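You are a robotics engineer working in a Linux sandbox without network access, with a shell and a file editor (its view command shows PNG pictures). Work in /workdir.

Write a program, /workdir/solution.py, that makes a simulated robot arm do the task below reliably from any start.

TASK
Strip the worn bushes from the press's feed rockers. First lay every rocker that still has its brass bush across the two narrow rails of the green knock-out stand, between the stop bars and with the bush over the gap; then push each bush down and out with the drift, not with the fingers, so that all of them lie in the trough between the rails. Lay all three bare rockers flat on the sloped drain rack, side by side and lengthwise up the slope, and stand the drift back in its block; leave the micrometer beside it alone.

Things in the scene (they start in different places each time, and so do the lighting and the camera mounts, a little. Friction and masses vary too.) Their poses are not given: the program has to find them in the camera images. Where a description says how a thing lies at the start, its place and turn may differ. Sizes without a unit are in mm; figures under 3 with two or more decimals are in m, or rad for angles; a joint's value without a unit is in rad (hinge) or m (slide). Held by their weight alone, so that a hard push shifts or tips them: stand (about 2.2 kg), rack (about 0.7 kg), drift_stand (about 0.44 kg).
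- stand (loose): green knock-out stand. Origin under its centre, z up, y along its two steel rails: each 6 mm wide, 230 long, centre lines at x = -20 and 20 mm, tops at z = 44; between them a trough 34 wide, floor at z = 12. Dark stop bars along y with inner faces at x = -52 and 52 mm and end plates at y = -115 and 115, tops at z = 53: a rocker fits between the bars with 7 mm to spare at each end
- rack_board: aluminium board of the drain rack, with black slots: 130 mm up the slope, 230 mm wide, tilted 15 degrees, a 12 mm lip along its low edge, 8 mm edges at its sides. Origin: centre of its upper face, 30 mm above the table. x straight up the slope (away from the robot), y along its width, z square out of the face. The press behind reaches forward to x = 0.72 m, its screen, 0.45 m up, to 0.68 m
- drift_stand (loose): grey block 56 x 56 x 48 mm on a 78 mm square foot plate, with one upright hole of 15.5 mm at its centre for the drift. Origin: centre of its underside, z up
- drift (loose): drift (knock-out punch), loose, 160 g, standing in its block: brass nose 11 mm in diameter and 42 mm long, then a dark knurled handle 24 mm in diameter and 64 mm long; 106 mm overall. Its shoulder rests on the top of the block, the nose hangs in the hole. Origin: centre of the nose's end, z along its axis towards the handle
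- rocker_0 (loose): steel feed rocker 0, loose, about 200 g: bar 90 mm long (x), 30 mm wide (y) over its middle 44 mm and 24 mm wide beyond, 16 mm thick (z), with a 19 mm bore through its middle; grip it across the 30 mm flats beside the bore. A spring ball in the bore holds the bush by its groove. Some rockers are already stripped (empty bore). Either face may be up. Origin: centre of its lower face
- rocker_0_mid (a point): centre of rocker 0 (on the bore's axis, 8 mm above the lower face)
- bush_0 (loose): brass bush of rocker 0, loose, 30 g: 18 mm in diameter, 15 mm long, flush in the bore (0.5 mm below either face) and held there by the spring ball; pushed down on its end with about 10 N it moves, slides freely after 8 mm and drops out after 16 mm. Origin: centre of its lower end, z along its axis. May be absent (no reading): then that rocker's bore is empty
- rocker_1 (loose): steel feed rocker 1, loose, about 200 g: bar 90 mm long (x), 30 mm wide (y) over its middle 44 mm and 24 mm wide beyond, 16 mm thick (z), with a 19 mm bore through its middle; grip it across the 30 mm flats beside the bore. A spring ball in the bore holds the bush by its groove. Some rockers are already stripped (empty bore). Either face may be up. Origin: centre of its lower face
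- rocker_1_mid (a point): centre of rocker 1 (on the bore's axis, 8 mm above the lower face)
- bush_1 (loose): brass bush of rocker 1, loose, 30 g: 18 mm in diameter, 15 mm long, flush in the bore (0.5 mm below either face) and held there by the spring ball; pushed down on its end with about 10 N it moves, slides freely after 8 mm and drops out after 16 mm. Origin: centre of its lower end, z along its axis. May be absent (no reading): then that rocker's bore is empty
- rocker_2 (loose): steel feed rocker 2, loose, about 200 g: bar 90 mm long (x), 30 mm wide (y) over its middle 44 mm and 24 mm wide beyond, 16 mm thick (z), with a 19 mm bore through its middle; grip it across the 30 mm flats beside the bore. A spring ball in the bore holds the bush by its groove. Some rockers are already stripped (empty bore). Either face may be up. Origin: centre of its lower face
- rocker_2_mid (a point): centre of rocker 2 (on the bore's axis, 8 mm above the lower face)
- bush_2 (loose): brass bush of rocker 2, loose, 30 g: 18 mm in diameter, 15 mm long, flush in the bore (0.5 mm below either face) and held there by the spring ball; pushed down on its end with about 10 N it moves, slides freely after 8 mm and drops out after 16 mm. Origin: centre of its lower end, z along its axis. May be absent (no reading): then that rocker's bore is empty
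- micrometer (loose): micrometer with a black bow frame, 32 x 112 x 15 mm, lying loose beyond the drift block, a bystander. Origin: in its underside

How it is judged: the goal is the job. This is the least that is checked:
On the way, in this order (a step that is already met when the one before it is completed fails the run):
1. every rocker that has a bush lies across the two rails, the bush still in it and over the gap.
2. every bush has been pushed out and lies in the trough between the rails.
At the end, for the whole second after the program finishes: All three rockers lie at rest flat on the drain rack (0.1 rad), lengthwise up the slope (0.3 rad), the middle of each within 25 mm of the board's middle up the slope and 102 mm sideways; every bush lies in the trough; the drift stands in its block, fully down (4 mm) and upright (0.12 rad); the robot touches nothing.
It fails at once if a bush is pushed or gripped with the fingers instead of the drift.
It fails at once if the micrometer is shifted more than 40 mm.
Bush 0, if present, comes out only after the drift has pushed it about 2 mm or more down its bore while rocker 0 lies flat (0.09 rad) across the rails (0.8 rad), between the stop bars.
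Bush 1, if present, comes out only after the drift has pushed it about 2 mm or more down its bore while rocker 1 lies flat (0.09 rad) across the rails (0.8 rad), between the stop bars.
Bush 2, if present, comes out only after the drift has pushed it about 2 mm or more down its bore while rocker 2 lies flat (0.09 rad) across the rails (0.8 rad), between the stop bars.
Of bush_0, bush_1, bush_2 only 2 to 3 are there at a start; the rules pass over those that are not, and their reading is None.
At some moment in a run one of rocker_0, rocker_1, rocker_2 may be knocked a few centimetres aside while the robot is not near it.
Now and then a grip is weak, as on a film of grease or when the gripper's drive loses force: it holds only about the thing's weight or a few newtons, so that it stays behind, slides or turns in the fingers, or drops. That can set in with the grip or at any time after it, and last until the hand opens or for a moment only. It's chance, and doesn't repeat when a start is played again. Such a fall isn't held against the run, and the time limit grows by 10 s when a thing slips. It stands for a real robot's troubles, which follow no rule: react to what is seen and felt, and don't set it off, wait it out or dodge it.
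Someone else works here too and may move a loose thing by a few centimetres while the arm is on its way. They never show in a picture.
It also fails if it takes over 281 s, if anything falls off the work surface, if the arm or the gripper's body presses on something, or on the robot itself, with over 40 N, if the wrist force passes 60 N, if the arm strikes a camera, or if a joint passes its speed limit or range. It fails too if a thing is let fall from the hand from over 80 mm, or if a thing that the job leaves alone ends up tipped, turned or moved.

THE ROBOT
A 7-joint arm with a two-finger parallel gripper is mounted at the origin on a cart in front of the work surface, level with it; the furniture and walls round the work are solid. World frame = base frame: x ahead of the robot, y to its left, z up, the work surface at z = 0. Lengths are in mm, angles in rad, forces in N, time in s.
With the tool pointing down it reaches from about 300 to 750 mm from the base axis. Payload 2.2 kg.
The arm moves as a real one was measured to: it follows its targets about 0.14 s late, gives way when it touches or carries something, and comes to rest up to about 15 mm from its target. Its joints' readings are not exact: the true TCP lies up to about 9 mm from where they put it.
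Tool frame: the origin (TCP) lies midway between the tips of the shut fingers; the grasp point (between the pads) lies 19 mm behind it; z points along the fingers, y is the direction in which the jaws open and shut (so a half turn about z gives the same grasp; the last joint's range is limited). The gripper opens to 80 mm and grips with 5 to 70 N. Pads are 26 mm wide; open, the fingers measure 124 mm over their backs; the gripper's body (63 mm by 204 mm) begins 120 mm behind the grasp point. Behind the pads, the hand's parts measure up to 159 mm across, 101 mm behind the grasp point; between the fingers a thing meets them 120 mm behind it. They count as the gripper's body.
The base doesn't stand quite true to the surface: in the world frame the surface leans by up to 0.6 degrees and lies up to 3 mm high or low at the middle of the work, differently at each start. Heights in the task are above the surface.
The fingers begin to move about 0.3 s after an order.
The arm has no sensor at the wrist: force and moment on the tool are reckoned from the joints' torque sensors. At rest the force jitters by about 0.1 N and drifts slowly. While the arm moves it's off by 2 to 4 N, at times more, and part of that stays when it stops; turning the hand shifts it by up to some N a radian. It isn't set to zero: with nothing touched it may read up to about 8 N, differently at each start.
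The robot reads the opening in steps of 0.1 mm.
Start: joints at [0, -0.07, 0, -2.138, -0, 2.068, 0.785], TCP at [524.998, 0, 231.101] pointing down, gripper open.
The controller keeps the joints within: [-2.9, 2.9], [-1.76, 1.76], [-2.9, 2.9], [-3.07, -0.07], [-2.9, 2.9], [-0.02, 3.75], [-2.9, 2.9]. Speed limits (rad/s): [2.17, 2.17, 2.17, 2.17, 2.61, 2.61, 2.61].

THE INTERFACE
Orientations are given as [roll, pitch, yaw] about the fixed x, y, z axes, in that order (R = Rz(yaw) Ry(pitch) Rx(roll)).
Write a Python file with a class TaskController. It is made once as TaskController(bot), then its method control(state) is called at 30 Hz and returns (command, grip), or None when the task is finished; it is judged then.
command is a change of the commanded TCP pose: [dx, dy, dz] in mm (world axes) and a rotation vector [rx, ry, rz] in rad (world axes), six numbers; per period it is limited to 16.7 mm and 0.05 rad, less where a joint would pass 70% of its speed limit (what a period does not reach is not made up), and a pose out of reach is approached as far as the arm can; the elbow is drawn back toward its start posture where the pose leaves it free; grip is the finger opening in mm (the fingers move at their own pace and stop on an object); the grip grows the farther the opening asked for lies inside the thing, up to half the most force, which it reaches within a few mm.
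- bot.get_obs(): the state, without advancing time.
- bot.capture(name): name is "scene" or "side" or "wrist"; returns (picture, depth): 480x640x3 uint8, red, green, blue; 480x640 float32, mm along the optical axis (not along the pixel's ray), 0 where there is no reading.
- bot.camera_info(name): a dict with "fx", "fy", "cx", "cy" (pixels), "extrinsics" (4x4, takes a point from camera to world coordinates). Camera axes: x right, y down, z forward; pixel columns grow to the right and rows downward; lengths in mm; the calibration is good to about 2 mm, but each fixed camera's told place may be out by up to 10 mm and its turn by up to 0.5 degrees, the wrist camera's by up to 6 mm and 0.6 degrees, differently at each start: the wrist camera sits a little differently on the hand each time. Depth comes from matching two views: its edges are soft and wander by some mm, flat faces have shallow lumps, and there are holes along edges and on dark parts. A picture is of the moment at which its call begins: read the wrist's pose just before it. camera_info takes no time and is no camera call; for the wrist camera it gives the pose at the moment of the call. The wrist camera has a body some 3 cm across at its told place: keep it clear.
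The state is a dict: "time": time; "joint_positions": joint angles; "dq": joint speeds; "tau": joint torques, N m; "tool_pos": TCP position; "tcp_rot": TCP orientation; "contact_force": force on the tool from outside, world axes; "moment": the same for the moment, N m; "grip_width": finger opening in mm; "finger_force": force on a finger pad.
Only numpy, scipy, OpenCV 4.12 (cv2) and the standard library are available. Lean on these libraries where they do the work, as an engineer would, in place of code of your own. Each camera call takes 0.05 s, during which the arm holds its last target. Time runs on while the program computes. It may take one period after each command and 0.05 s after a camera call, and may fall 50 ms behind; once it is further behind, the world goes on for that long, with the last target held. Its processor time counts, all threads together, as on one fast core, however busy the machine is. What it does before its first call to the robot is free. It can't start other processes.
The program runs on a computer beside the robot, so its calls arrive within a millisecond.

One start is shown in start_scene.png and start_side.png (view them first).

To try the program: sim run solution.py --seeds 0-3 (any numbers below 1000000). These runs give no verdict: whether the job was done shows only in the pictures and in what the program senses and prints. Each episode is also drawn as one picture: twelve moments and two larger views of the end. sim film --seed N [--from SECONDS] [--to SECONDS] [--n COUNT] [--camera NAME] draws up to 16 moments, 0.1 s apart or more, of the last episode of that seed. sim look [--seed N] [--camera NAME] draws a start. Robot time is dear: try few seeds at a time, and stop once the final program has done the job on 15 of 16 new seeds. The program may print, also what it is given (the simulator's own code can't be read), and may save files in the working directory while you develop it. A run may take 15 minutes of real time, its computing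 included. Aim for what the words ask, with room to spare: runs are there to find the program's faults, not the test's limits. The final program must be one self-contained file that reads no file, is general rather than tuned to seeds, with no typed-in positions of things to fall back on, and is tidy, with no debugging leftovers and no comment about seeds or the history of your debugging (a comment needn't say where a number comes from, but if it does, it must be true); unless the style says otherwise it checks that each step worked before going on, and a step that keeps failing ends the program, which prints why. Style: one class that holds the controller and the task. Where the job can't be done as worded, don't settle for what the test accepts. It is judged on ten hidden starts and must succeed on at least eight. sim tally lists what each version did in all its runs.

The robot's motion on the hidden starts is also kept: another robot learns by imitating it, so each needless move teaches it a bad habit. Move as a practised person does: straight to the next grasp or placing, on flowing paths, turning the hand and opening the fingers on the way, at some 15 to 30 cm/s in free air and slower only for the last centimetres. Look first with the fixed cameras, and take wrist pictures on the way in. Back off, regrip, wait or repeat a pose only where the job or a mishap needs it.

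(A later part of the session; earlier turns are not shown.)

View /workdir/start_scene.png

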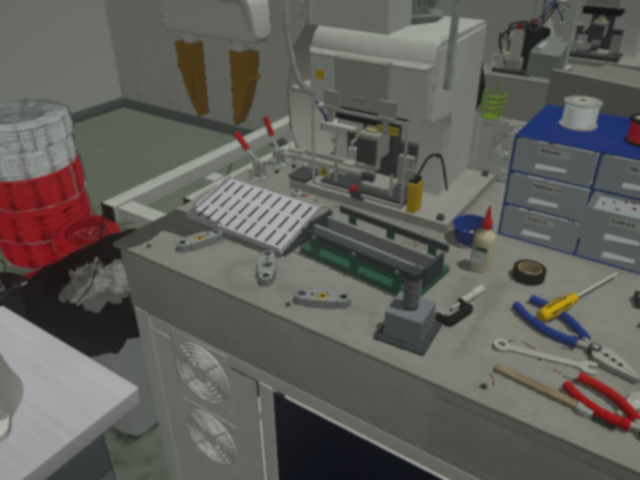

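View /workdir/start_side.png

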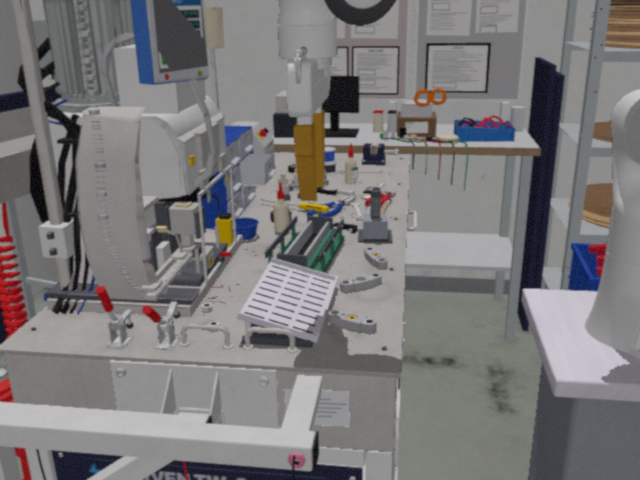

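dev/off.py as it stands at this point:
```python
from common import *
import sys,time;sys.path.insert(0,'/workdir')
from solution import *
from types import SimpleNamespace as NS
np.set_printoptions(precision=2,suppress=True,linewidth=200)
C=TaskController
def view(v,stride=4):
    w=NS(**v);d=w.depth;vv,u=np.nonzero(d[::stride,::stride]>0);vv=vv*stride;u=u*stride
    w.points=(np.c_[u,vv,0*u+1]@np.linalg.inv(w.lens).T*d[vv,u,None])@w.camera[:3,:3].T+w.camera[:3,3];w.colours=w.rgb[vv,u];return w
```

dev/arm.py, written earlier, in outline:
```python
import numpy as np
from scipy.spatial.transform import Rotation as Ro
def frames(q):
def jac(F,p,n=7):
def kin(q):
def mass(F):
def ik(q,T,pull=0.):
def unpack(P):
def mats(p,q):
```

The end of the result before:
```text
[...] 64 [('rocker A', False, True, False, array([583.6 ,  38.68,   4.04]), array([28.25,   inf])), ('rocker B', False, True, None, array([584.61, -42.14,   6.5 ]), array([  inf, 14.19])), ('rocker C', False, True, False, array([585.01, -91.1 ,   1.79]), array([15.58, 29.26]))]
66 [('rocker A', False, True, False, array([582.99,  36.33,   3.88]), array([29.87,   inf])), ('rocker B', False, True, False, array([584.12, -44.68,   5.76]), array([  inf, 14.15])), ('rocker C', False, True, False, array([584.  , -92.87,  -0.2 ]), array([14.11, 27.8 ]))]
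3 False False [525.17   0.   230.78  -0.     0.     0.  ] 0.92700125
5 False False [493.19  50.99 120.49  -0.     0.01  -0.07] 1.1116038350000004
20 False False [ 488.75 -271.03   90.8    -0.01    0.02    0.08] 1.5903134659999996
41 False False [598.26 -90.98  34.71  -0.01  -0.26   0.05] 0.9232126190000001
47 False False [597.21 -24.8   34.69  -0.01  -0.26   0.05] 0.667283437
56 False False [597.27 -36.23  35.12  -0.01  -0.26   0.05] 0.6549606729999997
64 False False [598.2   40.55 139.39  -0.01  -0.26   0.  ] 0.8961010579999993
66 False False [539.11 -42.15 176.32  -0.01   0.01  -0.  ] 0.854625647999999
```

```bash
cd /workdir/dev; cat > t7.py <<'E'
from off import *
from arm import *
def path(wps,name):
    q=Q0;cur=np.array([525,0,231,0,0,0.]);lo=np.array([-2.9,-1.76,-2.9,-3.07,-2.9,-.02,-2.9]);hi=np.array([2.9,1.76,2.9,-.07,2.9,3.75,2.9]);m=9;zl=999;sp=0
    for w in wps:
        w=np.array(w,float);T_=.35+max(np.linalg.norm((w-cur)[:3])/230,np.linalg.norm((w-cur)[3:])/.95);n=int(T_*30)
        for u in (1-np.cos(np.linspace(0,np.pi,n)))/2:
            T=C.frame(*(cur+(w-cur)*u));T[:3,3]/=1e3;q0=q;q=ik(q,T,.02);m=min(m,(q-lo).min(),(hi-q).min());F=frames(q);zl=min(zl,F[4:,2,3].min()*1e3);sp=max(sp,(abs(q-q0)*30/np.array([2.17]*4+[2.61]*3)).max())
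        cur=w
    print(name,'margin %.2f wrist z %.0f speed %.2f'%(m,zl,sp),q,(F[4,:3,3]*1e3).round())
for b in((435,-375),(475,-460)):
    path([[*b,150,0,0,-1.57],[*b,150,0,-1.05,-1.57],[*b,70,0,-1.05,-1.57]],'stow')
for p in((430,-300),(520,-350),(450,50),(600,-300)):
    for h in(-2,-1.57,0,1.57,2): path([[*p,100,0,.52,h],[*p,9,0,.52,h]],f'{p} {h}')
E
python3 t7.py
```

```text
stow margin -0.52 wrist z 225 speed 0.90 [-0.1   0.34 -0.25 -2.38 -1.6   2.26  3.42] [ 392. -142.  292.]
stow margin -0.42 wrist z 225 speed 0.90 [ 0.2   0.61 -0.75 -2.15 -1.47  2.58  3.32] [ 425. -225.  288.]
(430, -300) -2 margin 0.93 wrist z 280 speed 0.22 [-0.52  0.47 -0.32 -2.08  0.77  2.14  1.41] [ 344. -363.  315.]
(430, -300) -1.57 margin 0.93 wrist z 280 speed 0.19 [-0.53  0.58 -0.29 -1.87  0.55  1.96  1.22] [ 393. -386.  320.]
(430, -300) 0 margin 0.93 wrist z 280 speed 0.26 [-0.32  0.64 -0.19 -1.74 -0.13  1.91  0.36] [ 516. -264.  320.]
(430, -300) 1.57 margin 0.59 wrist z 280 speed 0.44 [-0.23  0.28 -0.26 -2.43 -1.13  2.71 -0.21] [ 356. -187.  304.]
(430, -300) 2 margin 0.47 wrist z 280 speed 0.49 [-0.31  0.26 -0.32 -2.46 -1.69  2.96 -0.17] [ 319. -229.  305.]
(520, -350) -2 margin 0.93 wrist z 280 speed 0.21 [-0.59  0.7  -0.24 -1.68  0.72  2.03  1.56] [ 422. -416.  311.]
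(520, -350) -1.57 margin 0.91 wrist z 280 speed 0.31 [-0.62  0.85 -0.2  -1.38  0.52  1.79  1.35] [ 473. -441.  317.]
(520, -350) 0 margin 0.77 wrist z 280 speed 0.44 [-0.38  0.99 -0.16 -1.12 -0.11  1.64  0.32] [ 607. -310.  319.]
(520, -350) 1.57 margin 0.92 wrist z 280 speed 0.46 [-0.26  0.48 -0.22 -2.12 -0.88  2.66 -0.45] [ 437. -220.  294.]
(520, -350) 2 margin 0.76 wrist z 280 speed 0.45 [-0.28  0.45 -0.33 -2.22 -1.2   2.99 -0.6 ] [ 383. -258.  288.]
(450, 50) -2 margin 0.40 wrist z 280 speed 0.34 [-0.03  0.14 -0.02 -2.61  1.24  2.63  1.59] [349. -17. 310.]
(450, 50) -1.57 margin 0.59 wrist z 280 speed 0.33 [-0.08  0.23 -0.05 -2.46  0.86  2.42  1.5 ] [392. -48. 313.]
(450, 50) 0 margin 0.93 wrist z 280 speed 0.31 [ 0.05  0.5   0.04 -1.96  0.03  1.94  0.86] [529.  44. 324.]
(450, 50) 1.57 margin 0.70 wrist z 280 speed 0.28 [ 0.2   0.29  0.15 -2.36 -0.74  2.3   0.16] [399. 143. 315.]
(450, 50) 2 margin 0.50 wrist z 280 speed 0.31 [ 0.17  0.19  0.15 -2.53 -1.05  2.5   0.03] [354. 115. 312.]
(600, -300) -2 margin 0.93 wrist z 280 speed 0.24 [-0.51  0.76 -0.18 -1.56  0.73  2.06  1.7 ] [ 491. -370.  307.]
(600, -300) -1.57 margin 0.81 wrist z 280 speed 0.38 [-0.56  0.95 -0.13 -1.19  0.52  1.77  1.51] [ 542. -398.  313.]
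(600, -300) 0 margin -42.99 wrist z 6 speed 235.27 [ -8.54 -40.9   25.   -16.04 -22.57  18.93   5.39] [ 21.  34. 405.]
(600, -300) 1.57 margin 0.93 wrist z 280 speed 0.44 [-0.2   0.6  -0.14 -1.9  -0.76  2.51 -0.47] [ 517. -169.  294.]
(600, -300) 2 margin 0.91 wrist z 280 speed 0.44 [-0.24  0.53 -0.19 -2.06 -1.    2.84 -0.68] [ 459. -203.  285.]
```

```bash
cd /workdir/dev; sed -i '/^for b in/,$d' t7.py; cat >> t7.py <<'E'
for p in(-1.05,-.87):
 for b in((430,-370),(480,-460),(430,-460)):
  for h in(-1,-.7,-.4,0,.4,.8,1.2): path([[*b,150,0,0,h],[*b,150,0,p,h],[*b,70,0,p,h]],f'{p} {b} {h}')
E
python3 t7.py
```

```text
-1.05 (430, -370) -1 margin -0.85 wrist z 225 speed 2.31 [-0.34  0.17 -0.23 -2.61 -2.58  2.43  3.75] [ 294. -187.  300.]
-1.05 (430, -370) -0.7 margin -0.65 wrist z 149 speed 3.62 [-0.65  0.62 -0.07 -2.73 -0.03  4.4   0.82] [ 187. -170.  149.]
-1.05 (430, -370) -0.4 margin 0.37 wrist z 225 speed 2.56 [-0.35  0.19 -0.49 -2.62  2.53  2.35 -2.04] [ 229. -256.  298.]
-1.05 (430, -370) 0 margin 0.53 wrist z 225 speed 1.06 [-0.54  0.3  -0.49 -2.49  1.9   2.14 -1.88] [ 198. -329.  293.]
-1.05 (430, -370) 0.4 margin 0.79 wrist z 225 speed 0.66 [-0.82  0.45 -0.33 -2.21  1.42  1.93 -1.81] [ 197. -419.  291.]
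-1.05 (430, -370) 0.8 margin 0.83 wrist z 225 speed 0.48 [-1.03  0.63 -0.13 -1.85  1.03  1.72 -1.76] [ 231. -504.  289.]
-1.05 (430, -370) 1.2 margin 0.83 wrist z 225 speed 0.59 [-1.13  0.88  0.05 -1.39  0.68  1.47 -1.72] [ 296. -571.  287.]
-1.05 (480, -460) -1 margin -0.25 wrist z 161 speed 1.87 [ 0.1   0.84 -0.71 -2.46  0.23  4.    1.36] [ 273. -227.  161.]
-1.05 (480, -460) -0.7 margin -0.40 wrist z 153 speed 6.11 [-1.24  0.72  0.45 -2.46 -0.02  4.15  0.45] [ 260. -237.  153.]
-1.05 (480, -460) -0.4 margin 0.49 wrist z 225 speed 1.78 [-0.52  0.39 -0.36 -2.31  2.41  2.41 -1.88] [ 282. -333.  293.]
-1.05 (480, -460) 0 margin 0.86 wrist z 225 speed 0.89 [-0.84  0.47 -0.21 -2.16  1.8   2.21 -1.74] [ 245. -409.  288.]
-1.05 (480, -460) 0.4 margin 0.90 wrist z 225 speed 0.56 [-1.09  0.64 -0.04 -1.85  1.29  1.99 -1.63] [ 238. -499.  283.]
-1.05 (480, -460) 0.8 margin 0.85 wrist z 225 speed 0.44 [-1.24  0.91  0.14 -1.37  0.85  1.7  -1.53] [ 265. -588.  277.]
-1.05 (480, -460) 1.2 margin -723.47 wrist z -278 speed 6949.21 [ 707.58  -22.85 -129.92   79.59 -415.26 -115.18   54.38] [  61. -494.  355.]
-1.05 (430, -460) -1 margin -0.37 wrist z 166 speed 4.21 [ 0.11  0.86 -0.8  -2.57  0.11  4.12  1.47] [ 218. -234.  166.]
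-1.05 (430, -460) -0.7 margin 0.04 wrist z 225 speed 4.09 [-0.29  0.32 -0.54 -2.44  2.86  2.48 -2.04] [ 272. -291.  298.]
-1.05 (430, -460) -0.4 margin 0.56 wrist z 225 speed 1.64 [-0.55  0.33 -0.42 -2.41  2.34  2.34 -1.9 ] [ 232. -334.  294.]
-1.05 (430, -460) 0 margin 0.78 wrist z 225 speed 0.86 [-0.83  0.43 -0.31 -2.24  1.75  2.13 -1.77] [ 196. -411.  289.]
-1.05 (430, -460) 0.4 margin 0.86 wrist z 225 speed 0.55 [-1.09  0.6  -0.14 -1.92  1.28  1.91 -1.69] [ 191. -502.  285.]
-1.05 (430, -460) 0.8 margin 0.86 wrist z 225 speed 0.45 [-1.25  0.85  0.05 -1.47  0.87  1.65 -1.61] [ 221. -590.  282.]
-1.05 (430, -460) 1.2 margin 0.14 wrist z 224 speed 8.31 [-1.3   1.62  1.12 -0.22 -0.29  1.04 -1.33] [ 266. -659.  263.]
-0.87 (430, -370) -1 margin -0.68 wrist z 271 speed 2.08 [-0.41  0.15 -0.23 -2.5  -2.5   2.73  3.58] [ 305. -230.  335.]
-0.87 (430, -370) -0.7 margin -0.29 wrist z 204 speed 3.63 [-0.69  0.41 -0.04 -2.76 -0.03  4.04  0.8 ] [ 203. -181.  204.]
-0.87 (430, -370) -0.4 margin 0.49 wrist z 271 speed 2.31 [-0.28  0.16 -0.48 -2.52  2.41  2.65 -1.87] [ 272. -258.  331.]
-0.87 (430, -370) 0 margin 0.56 wrist z 271 speed 1.00 [-0.49  0.22 -0.45 -2.46  1.77  2.39 -1.69] [ 236. -316.  324.]
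-0.87 (430, -370) 0.4 margin 0.79 wrist z 271 speed 0.65 [-0.73  0.35 -0.33 -2.25  1.32  2.12 -1.67] [ 229. -394.  323.]
-0.87 (430, -370) 0.8 margin 0.83 wrist z 271 speed 0.48 [-0.92  0.52 -0.18 -1.93  0.96  1.88 -1.69] [ 256. -471.  324.]
-0.87 (430, -370) 1.2 margin 0.83 wrist z 271 speed 0.59 [-1.02  0.73 -0.02 -1.56  0.66  1.63 -1.73] [ 312. -531.  326.]
-0.87 (480, -460) -1 margin 0.01 wrist z 216 speed 1.60 [ 0.1   0.67 -0.78 -2.46  0.01  3.74  1.39] [ 284. -247.  216.]
-0.87 (480, -460) -0.7 margin -0.10 wrist z 211 speed 5.00 [-1.32  0.59  0.58 -2.47  0.17  3.85  0.35] [ 282. -244.  211.]
-0.87 (480, -460) -0.4 margin 0.70 wrist z 271 speed 1.54 [-0.53  0.36 -0.29 -2.22  2.2   2.68 -1.66] [ 322. -332.  323.]
-0.87 (480, -460) 0 margin 0.89 wrist z 271 speed 0.83 [-0.81  0.42 -0.15 -2.14  1.62  2.42 -1.54] [ 280. -396.  317.]
-0.87 (480, -460) 0.4 margin 0.90 wrist z 271 speed 0.54 [-1.02  0.56 -0.05 -1.89  1.16  2.14 -1.5 ] [ 268. -477.  315.]
-0.87 (480, -460) 0.8 margin 0.90 wrist z 271 speed 0.44 [-1.15  0.79  0.08 -1.48  0.79  1.83 -1.48] [ 291. -558.  315.]
-0.87 (480, -460) 1.2 margin 0.56 wrist z 271 speed 0.59 [-1.16  1.2   0.23 -0.74  0.46  1.38 -1.47] [ 343. -624.  314.]
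-0.87 (430, -460) -1 margin -0.11 wrist z 223 speed 3.27 [ 0.15  0.71 -0.94 -2.57 -0.18  3.86  1.55] [ 227. -258.  223.]
-0.87 (430, -460) -0.7 margin 0.23 wrist z 271 speed 3.49 [-0.17  0.34 -0.62 -2.32  2.66  2.76 -1.8 ] [ 314. -302.  329.]
-0.87 (430, -460) -0.4 margin 0.70 wrist z 271 speed 1.47 [-0.53  0.3  -0.37 -2.34  2.16  2.61 -1.68] [ 272. -334.  324.]
-0.87 (430, -460) 0 margin 0.81 wrist z 271 speed 0.81 [-0.79  0.37 -0.27 -2.23  1.6   2.34 -1.59] [ 232. -399.  320.]
-0.87 (430, -460) 0.4 margin 0.86 wrist z 271 speed 0.54 [-1.    0.51 -0.15 -1.96  1.17  2.07 -1.57] [ 223. -480.  319.]
-0.87 (430, -460) 0.8 margin 0.86 wrist z 271 speed 0.45 [-1.15  0.72 -0.01 -1.58  0.82  1.79 -1.58] [ 247. -559.  319.]
-0.87 (430, -460) 1.2 margin 0.73 wrist z 271 speed 0.55 [-1.19  1.03  0.14 -1.03  0.5   1.44 -1.59] [ 302. -622.  320.]
```

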